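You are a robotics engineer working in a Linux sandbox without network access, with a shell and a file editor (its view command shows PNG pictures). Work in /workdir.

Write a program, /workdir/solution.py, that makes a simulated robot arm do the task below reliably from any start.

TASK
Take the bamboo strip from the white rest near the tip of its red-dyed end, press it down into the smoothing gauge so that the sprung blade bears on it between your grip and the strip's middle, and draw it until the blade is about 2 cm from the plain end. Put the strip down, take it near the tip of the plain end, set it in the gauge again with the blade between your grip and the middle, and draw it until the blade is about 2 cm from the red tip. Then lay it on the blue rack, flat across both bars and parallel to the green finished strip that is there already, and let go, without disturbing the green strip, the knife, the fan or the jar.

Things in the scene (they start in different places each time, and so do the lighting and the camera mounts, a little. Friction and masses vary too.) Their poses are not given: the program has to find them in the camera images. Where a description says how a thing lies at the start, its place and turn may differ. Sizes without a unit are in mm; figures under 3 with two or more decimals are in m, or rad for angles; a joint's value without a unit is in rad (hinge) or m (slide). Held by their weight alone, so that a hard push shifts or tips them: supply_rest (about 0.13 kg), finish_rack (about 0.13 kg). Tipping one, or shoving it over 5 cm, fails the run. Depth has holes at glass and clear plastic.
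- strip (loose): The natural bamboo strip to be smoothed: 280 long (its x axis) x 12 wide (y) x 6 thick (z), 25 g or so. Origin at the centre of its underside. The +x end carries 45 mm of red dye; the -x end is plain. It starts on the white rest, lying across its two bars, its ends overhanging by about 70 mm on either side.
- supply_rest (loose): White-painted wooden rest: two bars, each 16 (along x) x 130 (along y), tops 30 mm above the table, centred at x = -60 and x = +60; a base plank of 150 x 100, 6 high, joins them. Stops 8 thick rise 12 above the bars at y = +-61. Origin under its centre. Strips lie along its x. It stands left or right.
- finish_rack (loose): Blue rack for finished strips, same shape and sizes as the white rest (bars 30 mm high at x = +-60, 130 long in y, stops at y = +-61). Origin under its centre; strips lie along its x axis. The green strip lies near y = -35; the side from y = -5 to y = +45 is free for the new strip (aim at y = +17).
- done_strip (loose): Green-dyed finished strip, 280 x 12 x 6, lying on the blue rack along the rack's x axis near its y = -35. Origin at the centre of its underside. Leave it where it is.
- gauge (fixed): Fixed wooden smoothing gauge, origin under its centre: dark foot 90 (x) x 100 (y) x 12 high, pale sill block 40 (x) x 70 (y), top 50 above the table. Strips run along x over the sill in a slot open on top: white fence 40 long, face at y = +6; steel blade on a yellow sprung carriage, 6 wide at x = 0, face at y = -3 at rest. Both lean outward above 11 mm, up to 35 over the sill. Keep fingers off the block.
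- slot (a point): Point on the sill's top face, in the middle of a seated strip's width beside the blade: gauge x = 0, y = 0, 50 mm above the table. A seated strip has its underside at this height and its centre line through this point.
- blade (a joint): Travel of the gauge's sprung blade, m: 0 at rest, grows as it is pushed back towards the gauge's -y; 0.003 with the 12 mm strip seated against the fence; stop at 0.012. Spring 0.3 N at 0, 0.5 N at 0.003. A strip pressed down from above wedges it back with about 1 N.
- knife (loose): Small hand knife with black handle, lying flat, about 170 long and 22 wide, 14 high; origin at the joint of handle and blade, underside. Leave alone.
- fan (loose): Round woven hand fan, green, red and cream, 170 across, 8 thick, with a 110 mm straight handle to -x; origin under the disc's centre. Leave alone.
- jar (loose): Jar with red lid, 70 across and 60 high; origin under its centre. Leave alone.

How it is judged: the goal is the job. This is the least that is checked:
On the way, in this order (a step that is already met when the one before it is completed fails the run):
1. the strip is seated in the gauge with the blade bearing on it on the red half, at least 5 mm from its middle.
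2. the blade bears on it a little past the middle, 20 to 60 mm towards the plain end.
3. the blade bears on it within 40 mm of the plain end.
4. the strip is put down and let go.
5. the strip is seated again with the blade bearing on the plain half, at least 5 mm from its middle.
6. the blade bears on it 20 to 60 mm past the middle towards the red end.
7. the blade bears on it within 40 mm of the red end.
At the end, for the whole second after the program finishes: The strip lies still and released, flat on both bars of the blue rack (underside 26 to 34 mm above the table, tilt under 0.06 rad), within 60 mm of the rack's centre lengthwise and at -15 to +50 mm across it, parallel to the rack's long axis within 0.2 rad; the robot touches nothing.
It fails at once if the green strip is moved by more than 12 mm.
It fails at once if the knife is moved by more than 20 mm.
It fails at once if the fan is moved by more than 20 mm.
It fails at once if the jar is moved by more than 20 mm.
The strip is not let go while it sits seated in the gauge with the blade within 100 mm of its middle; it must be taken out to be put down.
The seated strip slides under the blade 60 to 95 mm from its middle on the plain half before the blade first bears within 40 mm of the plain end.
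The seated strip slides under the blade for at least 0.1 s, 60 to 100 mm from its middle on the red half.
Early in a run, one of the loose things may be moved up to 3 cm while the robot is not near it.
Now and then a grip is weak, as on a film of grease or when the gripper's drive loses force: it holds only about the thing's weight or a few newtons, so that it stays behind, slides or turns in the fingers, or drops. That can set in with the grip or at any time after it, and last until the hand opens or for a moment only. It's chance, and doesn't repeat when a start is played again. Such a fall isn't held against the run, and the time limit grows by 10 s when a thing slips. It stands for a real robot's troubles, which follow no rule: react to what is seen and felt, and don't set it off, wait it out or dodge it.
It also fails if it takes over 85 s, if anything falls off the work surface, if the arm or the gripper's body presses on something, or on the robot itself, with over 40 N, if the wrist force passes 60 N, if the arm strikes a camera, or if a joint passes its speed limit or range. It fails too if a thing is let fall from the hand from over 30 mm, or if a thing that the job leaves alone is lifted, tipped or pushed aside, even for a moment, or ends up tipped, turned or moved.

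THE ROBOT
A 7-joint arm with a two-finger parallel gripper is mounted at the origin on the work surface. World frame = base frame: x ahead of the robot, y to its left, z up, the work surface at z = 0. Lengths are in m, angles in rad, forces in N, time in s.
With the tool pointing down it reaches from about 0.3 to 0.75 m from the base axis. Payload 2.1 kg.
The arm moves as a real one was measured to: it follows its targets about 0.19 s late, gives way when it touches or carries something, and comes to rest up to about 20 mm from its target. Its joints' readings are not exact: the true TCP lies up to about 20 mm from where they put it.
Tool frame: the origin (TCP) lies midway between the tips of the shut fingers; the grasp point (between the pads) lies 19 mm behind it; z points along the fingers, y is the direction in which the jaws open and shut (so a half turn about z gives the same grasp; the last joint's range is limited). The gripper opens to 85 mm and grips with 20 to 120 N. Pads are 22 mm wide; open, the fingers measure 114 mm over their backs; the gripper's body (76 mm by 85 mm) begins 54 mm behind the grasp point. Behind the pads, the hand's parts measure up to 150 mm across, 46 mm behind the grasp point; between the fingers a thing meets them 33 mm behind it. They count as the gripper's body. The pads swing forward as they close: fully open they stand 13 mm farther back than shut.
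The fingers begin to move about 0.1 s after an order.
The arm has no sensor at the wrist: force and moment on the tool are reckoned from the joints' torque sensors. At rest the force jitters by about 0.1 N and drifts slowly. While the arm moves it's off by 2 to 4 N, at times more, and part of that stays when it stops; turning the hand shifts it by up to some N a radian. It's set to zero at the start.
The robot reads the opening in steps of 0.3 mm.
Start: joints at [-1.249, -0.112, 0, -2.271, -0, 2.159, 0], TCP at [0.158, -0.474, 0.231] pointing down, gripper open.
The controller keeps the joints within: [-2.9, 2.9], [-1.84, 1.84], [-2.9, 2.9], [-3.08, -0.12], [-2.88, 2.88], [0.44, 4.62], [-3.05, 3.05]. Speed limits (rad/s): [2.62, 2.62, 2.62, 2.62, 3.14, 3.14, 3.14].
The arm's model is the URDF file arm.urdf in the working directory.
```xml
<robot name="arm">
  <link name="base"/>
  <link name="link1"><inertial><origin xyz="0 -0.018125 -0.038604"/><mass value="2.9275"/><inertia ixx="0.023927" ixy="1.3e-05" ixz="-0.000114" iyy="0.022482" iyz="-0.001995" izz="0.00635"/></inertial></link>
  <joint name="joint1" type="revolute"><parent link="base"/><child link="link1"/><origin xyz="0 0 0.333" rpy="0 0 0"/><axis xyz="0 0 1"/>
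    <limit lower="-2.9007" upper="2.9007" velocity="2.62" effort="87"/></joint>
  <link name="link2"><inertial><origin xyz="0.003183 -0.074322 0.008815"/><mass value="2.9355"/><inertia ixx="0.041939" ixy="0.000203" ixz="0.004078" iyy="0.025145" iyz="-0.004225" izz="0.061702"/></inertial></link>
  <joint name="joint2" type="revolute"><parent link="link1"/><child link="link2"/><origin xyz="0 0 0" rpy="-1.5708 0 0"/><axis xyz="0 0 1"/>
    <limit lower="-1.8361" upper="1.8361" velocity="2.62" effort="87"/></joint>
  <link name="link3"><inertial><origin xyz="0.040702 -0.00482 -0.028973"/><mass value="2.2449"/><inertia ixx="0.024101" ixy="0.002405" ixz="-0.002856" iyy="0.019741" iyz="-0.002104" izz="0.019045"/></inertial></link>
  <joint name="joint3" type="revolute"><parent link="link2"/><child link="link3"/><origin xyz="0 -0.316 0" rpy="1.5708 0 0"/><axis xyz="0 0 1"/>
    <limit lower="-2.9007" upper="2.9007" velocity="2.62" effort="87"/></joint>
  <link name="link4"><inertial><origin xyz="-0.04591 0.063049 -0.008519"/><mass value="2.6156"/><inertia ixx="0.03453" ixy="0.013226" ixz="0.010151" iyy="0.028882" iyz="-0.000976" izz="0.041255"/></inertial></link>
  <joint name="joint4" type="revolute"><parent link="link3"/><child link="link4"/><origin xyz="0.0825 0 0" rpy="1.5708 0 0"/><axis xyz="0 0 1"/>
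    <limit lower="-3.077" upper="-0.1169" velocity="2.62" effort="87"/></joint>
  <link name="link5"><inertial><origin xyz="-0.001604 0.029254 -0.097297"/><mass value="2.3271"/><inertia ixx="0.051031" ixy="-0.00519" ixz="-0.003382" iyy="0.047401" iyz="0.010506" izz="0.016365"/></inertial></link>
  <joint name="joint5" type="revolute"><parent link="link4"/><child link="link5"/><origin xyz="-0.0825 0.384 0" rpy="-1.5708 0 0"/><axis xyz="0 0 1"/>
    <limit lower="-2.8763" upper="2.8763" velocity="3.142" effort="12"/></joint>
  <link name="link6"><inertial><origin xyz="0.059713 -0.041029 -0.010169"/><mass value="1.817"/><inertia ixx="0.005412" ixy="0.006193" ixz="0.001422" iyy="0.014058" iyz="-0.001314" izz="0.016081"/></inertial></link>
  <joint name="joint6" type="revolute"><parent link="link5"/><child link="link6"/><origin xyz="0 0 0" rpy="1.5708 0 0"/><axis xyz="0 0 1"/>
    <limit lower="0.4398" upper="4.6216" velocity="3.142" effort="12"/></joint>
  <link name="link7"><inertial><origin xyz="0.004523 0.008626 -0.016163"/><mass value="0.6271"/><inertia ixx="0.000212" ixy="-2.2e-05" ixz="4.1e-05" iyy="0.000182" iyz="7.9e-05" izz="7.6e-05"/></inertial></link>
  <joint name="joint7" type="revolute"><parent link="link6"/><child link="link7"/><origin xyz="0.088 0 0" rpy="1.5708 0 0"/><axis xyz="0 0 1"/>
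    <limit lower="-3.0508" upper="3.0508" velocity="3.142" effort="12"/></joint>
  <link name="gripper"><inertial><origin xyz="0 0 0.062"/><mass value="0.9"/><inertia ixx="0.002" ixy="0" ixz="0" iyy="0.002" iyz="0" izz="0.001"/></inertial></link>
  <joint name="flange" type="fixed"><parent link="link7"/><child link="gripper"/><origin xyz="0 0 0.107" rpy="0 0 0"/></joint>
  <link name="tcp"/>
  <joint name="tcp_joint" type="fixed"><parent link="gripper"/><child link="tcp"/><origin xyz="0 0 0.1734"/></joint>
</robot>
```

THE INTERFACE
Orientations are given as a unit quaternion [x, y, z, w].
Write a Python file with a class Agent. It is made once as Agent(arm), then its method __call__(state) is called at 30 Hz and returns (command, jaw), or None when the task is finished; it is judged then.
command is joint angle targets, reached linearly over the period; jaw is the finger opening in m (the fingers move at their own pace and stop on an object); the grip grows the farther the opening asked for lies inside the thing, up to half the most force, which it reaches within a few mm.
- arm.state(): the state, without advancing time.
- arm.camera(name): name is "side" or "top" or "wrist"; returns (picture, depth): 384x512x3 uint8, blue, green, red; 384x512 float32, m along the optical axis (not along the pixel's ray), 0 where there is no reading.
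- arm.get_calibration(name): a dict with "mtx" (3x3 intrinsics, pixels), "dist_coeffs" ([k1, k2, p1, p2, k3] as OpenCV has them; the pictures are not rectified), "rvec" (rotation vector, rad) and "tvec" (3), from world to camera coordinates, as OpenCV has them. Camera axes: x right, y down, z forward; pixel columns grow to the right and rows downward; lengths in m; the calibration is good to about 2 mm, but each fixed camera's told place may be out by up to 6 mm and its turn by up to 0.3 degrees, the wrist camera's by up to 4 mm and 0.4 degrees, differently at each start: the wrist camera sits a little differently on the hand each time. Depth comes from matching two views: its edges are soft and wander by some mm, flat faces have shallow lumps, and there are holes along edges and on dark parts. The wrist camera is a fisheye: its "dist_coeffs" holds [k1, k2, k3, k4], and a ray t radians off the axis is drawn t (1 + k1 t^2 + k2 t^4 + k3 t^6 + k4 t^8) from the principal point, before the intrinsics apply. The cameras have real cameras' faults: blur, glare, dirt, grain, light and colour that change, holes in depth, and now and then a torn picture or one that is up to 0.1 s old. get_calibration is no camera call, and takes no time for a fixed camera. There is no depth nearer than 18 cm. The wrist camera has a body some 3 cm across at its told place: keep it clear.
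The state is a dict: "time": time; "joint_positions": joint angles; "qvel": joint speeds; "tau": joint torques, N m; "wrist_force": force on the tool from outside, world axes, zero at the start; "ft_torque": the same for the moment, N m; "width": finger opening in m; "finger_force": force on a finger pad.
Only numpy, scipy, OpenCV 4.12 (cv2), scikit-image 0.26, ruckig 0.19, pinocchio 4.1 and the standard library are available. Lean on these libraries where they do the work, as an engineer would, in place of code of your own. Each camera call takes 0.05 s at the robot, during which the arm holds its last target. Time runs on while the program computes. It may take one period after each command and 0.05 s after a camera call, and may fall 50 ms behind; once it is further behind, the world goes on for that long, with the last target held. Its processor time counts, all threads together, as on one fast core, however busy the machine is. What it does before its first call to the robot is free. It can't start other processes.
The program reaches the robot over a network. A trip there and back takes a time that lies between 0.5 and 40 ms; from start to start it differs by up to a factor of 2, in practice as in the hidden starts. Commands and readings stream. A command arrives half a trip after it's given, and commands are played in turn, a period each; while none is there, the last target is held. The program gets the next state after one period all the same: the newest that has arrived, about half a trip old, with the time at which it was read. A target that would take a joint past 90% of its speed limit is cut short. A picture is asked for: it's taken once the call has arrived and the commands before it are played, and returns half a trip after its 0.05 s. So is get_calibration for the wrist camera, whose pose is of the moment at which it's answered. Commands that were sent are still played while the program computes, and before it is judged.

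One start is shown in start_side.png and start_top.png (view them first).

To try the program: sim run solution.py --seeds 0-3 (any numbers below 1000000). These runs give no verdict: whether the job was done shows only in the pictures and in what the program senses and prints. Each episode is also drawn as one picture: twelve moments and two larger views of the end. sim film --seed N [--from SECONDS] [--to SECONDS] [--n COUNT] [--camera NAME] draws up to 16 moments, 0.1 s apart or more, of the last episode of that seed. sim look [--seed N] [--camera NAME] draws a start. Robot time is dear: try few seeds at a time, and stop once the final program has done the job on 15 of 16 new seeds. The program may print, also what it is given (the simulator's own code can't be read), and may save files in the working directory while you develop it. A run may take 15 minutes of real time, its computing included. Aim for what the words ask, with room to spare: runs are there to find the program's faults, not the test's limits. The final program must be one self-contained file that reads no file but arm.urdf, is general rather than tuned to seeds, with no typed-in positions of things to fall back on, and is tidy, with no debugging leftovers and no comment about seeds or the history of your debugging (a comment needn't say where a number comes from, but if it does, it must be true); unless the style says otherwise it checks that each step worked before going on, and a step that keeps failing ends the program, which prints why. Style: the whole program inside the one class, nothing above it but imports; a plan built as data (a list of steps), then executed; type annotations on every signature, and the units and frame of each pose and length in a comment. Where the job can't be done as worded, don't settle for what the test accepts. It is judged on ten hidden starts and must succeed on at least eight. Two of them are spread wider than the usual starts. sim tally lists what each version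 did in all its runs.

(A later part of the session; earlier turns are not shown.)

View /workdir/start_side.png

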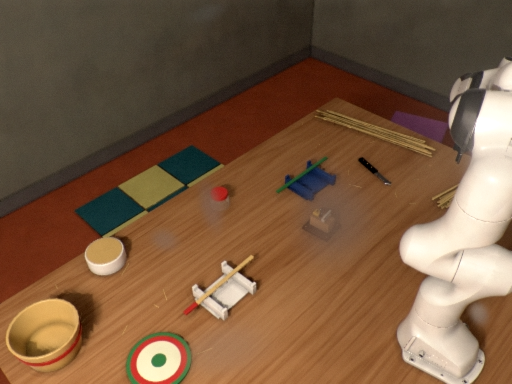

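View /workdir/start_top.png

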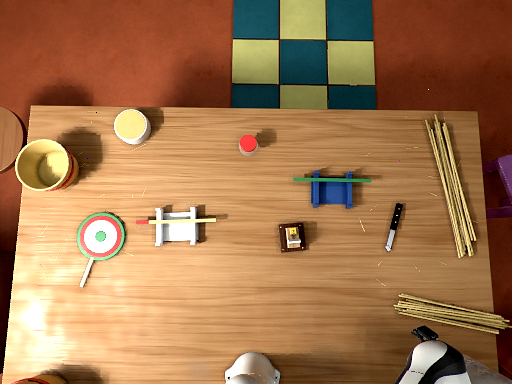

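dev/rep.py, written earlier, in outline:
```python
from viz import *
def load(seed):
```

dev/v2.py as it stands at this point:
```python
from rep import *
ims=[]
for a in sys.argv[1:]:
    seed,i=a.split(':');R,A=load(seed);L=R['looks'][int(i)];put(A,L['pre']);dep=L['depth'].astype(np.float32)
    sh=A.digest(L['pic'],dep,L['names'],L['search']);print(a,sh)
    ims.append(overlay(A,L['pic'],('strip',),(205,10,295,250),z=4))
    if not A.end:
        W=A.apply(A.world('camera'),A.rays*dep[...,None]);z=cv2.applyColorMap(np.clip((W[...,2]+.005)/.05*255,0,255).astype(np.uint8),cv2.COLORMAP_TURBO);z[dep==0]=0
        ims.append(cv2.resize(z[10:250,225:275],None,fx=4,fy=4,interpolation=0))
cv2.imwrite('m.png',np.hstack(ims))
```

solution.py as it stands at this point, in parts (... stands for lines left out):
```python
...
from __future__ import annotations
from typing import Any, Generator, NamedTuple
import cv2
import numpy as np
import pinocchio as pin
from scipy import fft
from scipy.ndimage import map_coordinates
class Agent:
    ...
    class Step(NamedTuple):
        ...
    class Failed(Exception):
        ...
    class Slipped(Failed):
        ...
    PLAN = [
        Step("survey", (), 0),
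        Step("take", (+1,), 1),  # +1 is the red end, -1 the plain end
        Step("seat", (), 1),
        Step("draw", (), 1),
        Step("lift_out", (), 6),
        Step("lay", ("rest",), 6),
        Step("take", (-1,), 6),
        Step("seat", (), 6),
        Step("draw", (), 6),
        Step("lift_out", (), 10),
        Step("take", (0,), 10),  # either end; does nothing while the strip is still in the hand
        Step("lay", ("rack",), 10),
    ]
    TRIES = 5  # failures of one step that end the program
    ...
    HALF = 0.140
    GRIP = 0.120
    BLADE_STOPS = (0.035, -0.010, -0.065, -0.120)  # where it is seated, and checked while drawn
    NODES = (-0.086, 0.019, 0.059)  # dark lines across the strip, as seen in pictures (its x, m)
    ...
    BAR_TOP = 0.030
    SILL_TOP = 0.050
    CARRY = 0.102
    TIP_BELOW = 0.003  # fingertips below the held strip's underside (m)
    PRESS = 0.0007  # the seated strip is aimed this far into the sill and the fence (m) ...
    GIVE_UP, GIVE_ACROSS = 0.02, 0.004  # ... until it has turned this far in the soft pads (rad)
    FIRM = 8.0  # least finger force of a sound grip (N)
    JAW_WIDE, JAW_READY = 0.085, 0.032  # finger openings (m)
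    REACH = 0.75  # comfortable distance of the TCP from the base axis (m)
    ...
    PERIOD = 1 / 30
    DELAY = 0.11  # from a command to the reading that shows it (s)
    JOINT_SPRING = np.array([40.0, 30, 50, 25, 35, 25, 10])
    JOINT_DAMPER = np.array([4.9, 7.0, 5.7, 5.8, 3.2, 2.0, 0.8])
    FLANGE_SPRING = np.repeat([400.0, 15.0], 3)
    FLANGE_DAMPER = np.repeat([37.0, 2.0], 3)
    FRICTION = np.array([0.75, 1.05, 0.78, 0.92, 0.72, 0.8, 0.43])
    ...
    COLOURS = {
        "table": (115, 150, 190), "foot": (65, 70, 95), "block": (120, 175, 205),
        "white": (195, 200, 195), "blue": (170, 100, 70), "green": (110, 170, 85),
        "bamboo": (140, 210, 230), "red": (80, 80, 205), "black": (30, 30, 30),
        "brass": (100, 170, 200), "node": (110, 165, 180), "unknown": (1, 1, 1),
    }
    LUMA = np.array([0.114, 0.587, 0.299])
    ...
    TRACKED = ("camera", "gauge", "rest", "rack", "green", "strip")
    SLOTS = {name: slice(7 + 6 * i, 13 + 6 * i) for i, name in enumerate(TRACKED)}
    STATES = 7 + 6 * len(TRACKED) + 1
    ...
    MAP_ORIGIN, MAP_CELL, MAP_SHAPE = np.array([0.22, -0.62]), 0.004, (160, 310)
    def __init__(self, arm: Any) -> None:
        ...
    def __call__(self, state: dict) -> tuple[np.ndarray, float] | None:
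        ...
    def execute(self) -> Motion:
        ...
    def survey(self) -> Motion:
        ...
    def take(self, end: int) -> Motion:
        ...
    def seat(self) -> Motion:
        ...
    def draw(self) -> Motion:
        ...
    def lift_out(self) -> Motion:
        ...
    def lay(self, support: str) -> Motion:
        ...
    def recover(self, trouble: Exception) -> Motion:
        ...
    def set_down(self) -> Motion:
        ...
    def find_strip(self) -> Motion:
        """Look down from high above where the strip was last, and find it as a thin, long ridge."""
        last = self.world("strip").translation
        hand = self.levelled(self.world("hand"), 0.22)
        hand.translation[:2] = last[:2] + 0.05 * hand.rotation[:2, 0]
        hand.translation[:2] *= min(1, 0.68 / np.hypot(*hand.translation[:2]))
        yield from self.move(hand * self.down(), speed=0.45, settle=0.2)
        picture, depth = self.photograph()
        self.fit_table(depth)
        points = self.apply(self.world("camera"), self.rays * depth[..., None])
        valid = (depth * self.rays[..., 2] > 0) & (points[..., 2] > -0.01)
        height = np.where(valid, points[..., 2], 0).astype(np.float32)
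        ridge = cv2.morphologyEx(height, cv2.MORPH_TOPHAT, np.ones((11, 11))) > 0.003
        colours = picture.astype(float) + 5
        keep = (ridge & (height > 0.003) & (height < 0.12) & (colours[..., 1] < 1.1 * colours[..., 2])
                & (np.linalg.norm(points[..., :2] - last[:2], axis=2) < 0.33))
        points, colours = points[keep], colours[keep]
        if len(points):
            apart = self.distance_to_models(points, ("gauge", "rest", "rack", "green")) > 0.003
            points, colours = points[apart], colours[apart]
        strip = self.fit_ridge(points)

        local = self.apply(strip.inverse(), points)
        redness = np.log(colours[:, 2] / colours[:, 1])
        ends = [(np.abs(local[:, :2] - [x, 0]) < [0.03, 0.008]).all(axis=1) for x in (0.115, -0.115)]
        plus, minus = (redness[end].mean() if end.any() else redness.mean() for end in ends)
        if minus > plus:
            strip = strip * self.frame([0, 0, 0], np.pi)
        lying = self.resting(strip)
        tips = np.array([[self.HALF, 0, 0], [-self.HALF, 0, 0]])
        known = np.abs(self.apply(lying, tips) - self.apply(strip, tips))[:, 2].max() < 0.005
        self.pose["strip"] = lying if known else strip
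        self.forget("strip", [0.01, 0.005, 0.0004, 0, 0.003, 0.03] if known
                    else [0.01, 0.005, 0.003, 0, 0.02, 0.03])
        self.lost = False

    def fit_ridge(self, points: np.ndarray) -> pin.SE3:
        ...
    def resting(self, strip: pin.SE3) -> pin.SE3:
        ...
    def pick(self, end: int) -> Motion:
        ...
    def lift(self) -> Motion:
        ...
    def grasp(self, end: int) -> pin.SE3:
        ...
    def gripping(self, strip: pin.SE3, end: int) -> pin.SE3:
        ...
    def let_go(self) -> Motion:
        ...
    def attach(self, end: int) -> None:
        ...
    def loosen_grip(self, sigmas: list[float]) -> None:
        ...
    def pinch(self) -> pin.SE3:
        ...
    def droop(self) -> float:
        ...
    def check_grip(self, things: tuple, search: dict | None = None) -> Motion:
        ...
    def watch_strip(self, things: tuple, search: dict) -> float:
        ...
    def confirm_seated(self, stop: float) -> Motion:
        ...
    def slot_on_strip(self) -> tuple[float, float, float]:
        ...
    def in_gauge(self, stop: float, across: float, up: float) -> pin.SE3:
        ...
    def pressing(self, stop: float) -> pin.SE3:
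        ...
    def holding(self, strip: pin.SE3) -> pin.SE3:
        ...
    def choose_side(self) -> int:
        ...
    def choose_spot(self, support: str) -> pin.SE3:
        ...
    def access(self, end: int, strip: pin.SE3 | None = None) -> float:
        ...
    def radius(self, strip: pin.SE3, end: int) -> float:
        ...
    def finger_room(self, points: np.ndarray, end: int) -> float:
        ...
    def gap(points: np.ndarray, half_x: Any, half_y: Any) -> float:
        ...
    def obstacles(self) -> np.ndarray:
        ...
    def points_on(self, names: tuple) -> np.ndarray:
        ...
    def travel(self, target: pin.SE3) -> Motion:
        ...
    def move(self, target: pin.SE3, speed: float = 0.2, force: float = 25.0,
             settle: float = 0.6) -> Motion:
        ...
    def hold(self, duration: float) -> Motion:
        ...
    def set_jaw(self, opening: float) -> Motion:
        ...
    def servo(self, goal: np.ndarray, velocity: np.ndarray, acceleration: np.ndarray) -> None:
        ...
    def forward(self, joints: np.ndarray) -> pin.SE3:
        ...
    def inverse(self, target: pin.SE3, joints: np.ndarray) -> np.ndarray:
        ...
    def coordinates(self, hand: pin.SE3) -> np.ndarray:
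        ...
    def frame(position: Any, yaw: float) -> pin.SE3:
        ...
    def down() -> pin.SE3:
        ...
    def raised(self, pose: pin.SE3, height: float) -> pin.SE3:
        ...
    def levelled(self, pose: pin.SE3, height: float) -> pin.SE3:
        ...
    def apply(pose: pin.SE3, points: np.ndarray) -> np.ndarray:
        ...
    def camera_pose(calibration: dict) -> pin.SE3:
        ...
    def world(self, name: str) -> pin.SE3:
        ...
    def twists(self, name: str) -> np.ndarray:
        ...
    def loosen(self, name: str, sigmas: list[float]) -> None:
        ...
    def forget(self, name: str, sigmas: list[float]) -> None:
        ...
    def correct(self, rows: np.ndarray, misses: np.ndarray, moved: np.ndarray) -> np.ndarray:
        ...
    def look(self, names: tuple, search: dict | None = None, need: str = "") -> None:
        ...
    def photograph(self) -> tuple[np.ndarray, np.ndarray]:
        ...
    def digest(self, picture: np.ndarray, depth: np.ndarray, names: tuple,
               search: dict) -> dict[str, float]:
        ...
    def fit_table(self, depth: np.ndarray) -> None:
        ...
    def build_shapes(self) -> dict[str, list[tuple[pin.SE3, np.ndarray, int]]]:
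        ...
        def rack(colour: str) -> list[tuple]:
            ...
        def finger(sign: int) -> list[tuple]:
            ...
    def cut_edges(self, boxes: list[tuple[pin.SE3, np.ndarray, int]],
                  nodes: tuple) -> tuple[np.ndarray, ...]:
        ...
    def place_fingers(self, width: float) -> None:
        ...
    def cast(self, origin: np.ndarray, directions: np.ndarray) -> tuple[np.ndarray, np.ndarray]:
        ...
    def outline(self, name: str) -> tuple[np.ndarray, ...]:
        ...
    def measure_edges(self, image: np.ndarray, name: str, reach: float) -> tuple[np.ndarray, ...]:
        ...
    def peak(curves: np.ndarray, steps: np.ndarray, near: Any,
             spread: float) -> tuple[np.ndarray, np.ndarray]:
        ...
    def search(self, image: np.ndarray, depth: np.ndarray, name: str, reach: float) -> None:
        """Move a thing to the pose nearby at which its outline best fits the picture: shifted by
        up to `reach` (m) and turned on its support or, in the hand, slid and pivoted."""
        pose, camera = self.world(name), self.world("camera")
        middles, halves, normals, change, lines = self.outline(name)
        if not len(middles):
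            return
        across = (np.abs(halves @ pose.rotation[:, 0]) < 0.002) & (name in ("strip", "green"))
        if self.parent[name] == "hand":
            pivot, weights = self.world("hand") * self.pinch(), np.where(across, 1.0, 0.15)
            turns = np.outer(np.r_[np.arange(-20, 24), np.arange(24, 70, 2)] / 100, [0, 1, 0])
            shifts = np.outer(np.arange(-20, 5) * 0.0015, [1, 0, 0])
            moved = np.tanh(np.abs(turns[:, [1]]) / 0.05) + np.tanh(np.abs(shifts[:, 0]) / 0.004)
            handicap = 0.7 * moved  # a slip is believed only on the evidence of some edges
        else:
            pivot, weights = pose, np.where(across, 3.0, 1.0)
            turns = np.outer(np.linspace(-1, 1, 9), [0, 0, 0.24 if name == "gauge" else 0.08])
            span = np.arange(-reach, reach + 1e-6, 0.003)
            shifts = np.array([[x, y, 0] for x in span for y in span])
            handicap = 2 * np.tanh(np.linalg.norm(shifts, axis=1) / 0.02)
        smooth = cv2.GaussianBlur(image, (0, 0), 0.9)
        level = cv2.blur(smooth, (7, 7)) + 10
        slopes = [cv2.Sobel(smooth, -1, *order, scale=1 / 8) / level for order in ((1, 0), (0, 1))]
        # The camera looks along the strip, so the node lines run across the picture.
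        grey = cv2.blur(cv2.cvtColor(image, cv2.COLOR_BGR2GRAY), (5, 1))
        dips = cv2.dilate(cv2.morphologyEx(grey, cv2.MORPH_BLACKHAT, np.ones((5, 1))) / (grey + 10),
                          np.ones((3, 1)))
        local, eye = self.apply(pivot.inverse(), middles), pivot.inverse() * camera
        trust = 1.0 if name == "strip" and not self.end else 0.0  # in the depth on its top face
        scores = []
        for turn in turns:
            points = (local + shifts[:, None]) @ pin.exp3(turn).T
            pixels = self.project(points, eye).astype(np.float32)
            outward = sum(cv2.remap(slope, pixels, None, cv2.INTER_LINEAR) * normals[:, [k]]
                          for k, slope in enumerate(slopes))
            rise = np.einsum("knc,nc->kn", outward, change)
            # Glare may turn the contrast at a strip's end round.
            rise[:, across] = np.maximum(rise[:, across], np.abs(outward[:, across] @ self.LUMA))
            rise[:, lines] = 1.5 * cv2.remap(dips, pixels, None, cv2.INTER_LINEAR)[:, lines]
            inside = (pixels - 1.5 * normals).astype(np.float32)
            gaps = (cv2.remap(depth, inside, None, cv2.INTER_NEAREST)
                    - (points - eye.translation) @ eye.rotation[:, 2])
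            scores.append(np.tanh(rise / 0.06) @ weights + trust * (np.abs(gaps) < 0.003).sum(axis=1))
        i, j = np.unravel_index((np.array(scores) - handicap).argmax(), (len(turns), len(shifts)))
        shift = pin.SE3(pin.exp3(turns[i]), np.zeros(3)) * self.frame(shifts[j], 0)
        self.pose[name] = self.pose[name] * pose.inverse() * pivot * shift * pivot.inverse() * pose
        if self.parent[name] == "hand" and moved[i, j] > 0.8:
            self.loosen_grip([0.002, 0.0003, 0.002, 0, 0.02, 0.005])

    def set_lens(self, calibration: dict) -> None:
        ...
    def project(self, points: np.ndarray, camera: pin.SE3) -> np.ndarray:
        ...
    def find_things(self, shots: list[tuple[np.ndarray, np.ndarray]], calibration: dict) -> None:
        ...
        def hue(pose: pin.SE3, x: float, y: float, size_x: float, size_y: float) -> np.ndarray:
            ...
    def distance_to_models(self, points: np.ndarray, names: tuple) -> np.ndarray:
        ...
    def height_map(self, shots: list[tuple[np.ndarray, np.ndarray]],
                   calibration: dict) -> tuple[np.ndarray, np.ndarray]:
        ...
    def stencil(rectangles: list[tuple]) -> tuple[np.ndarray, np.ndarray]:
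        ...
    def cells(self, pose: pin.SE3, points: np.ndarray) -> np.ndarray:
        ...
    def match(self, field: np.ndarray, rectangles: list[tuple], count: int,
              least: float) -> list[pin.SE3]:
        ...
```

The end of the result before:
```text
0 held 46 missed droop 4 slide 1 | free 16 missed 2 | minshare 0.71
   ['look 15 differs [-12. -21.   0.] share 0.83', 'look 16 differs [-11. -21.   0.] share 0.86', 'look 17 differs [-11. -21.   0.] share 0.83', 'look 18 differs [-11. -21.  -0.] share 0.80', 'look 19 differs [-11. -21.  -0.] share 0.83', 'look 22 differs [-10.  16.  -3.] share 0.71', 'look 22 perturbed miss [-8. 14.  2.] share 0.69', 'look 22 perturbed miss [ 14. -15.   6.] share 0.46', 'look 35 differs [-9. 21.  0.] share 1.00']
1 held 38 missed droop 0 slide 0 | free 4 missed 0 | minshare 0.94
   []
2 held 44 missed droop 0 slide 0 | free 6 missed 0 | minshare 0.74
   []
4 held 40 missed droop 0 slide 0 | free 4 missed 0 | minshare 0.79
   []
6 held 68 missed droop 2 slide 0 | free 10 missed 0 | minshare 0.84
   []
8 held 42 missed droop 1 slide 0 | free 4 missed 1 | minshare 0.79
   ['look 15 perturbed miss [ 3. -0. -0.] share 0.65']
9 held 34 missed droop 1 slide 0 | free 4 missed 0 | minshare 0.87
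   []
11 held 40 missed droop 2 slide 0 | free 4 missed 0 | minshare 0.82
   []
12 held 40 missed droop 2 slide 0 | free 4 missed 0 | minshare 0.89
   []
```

```bash
cd /workdir; cat > dev/d1.py <<'E'
from rep import *
R,A=load(0);L=R['looks'][22];dep=L['depth'].astype(np.float32)
for k in('pre','post'):
    put(A,L[k]);S=A.world('strip');print(S.translation,pin.rpy.matrixToRpy(S.rotation))
    p=A.apply(S,np.array([(x,0,.006) for x in np.linspace(-.13,.13,9)]));c=A.world('camera');px=A.project(p,c).round().astype(int)
    print(p[:,2]*1e3,(dep[px[:,1],px[:,0]]-((p-c.translation)@c.rotation)[:,2])*1e3)
for t,n,a in R['ev']:
    if n=='FIND':
        (pic,d),st=a;put(A,st);A.photograph=lambda:(pic,d);A.move=lambda *a,**k:iter(());f=A.fit_ridge
        def g(p):
            r=f(p);print(t,len(p),'ridge',r.translation,pin.rpy.matrixToRpy(r.rotation));return r
        A.fit_ridge=g;list(A.find_strip());A.fit_ridge=f;S=A.pose['strip'];print('  ->',S.translation,pin.rpy.matrixToRpy(S.rotation))
E
python3 dev/d1.py; python3 dev/v2.py 0:22 0:23 8:15
```

View /workdir/m.png

```text
[ 0.527 -0.14   0.021] [-0.     0.149  2.105]
[46.683 41.862 37.041 32.22  27.399 22.578 17.757 12.936  8.115] [  -0.651    0.001    0.043    1.062    0.981    1.878    1.554 -172.965 -162.669]
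[ 0.536 -0.153  0.024] [0.002 0.149 2.117]
[49.003 44.185 39.366 34.548 29.73  24.912 20.093 15.275 10.457] [   0.156   -0.046   -1.346    0.406    1.913    1.712    2.487 -178.012 -167.715]
29.7833 1505 ridge [ 0.577 -0.137  0.029] [ 0.     0.01  -1.533]
  -> [ 0.577 -0.137  0.03 ] [ 0.    -0.     1.609]
37.1583 1307 ridge [ 0.527 -0.14   0.019] [ 0.    -0.158 -1.036]
  -> [ 0.527 -0.14   0.021] [-0.     0.149  2.105]
61.4167 1555 ridge [0.589 0.246 0.029] [ 0.     0.002 -1.758]
  -> [0.589 0.246 0.03 ] [ 0.    -0.     1.383]
0:22 {'rest': np.float64(0.9824561403508771), 'strip': np.float64(0.7105263157894737), 'left': np.float64(0.8333333333333334), 'right': np.float64(0.8333333333333334)}
0:23 {'rest': np.float64(0.953125), 'strip': np.float64(0.7804878048780488), 'left': np.float64(0.6666666666666666), 'right': np.float64(0.8333333333333334)}
8:15 {'rest': np.float64(0.8), 'strip': np.float64(0.8823529411764706), 'left': np.float64(0.8333333333333334), 'right': np.float64(0.6666666666666666)}
```

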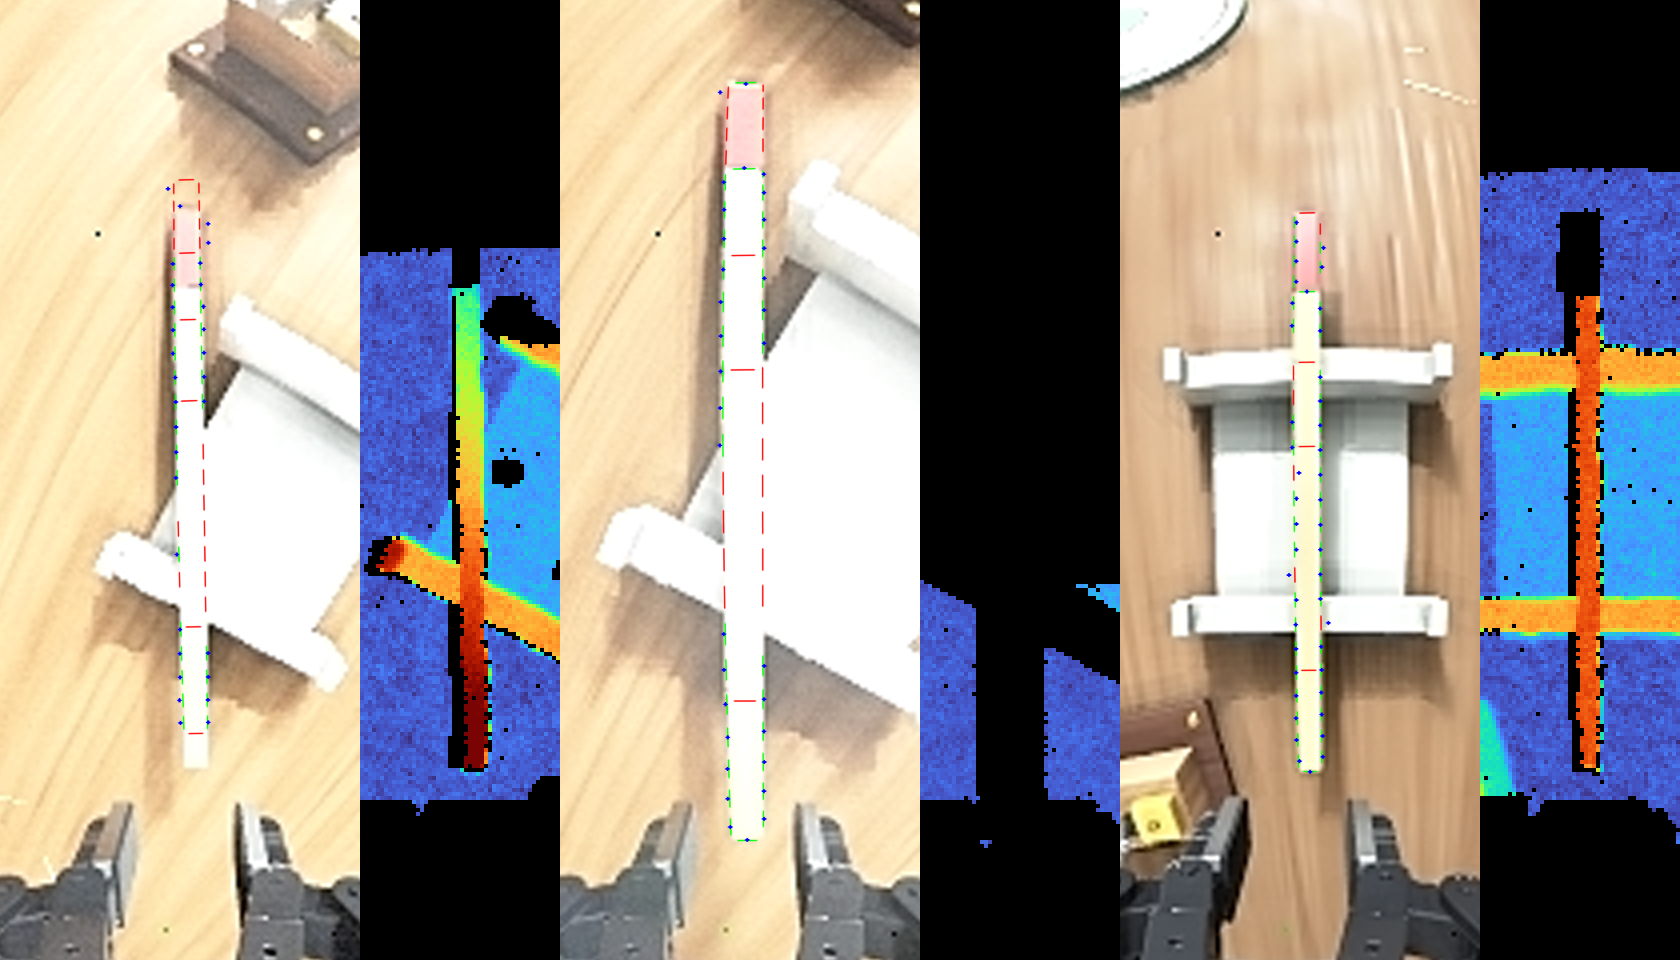

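```bash
cd /workdir; python3 - <<'E'
exec(open('dev/ed.py').read())
between('''            inside = (pixels - 1.5''','''        i, j = np.unravel''','''            score = np.tanh(rise / 0.06)
            if name == "strip" and not self.end:  # far enough away for its depth to be read
                expected = (points - eye.translation) @ eye.rotation[:, 2]
                inner, outer = (np.abs(cv2.remap(depth, (pixels + out * normals).astype(np.float32),
                                                 None, cv2.INTER_NEAREST) - expected) < 0.004
                                for out in (-2.0, 2.0))
                score += 0.7 * (inner & ~outer)
            scores.append(score @ weights)
''')
rep('''        trust = 1.0 if name == "strip" and not self.end else 0.0  # in the depth on its top face
''','')
rep("np.where(across, 3.0, 1.0)","np.where(across, 5.0, 1.0)")
rep("last[:2] + 0.05 * hand","last[:2] + 0.15 * hand")
save()
E
OMP_NUM_THREADS=1 python3 dev/bench.py 0 1 2 3 4 5 6 7 8 9 10 11 12 | grep -v "^   [12]"
```

```text
0 held 46 missed droop 4 slide 1 | free 16 missed 2 | minshare 0.70
   ['look 15 differs [-12. -21.   0.] share 0.83', 'look 16 differs [-11. -21.   0.] share 0.86', 'look 17 differs [-11. -21.   0.] share 0.83', 'look 18 differs [-11. -20.  -0.] share 0.80', 'look 19 differs [-11. -21.  -0.] share 0.83', 'look 22 perturbed miss [-1.  2.  4.] share 0.71', 'look 22 perturbed miss [ 1. -2.  3.] share 0.69', 'look 35 differs [-9. 21.  0.] share 1.00']
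1 held 38 missed droop 0 slide 0 | free 4 missed 0 | minshare 0.94
   []
2 held 44 missed droop 0 slide 0 | free 6 missed 0 | minshare 0.74
   []
3 held 40 missed droop 2 slide 0 | free 4 missed 0 | minshare 0.76
   []
4 held 40 missed droop 0 slide 0 | free 4 missed 0 | minshare 0.79
   []
5 held 40 missed droop 0 slide 0 | free 4 missed 0 | minshare 0.85
   []
6 held 68 missed droop 2 slide 0 | free 10 missed 0 | minshare 0.84
   []
7 held 40 missed droop 0 slide 0 | free 4 missed 0 | minshare 0.89
   []
8 held 42 missed droop 1 slide 0 | free 4 missed 0 | minshare 0.79
   []
9 held 34 missed droop 1 slide 0 | free 4 missed 0 | minshare 0.87
   []
10 held 40 missed droop 0 slide 0 | free 4 missed 0 | minshare 0.86
   []
11 held 40 missed droop 2 slide 0 | free 4 missed 0 | minshare 0.82
   []
12 held 40 missed droop 2 slide 0 | free 4 missed 0 | minshare 0.89
   []
```

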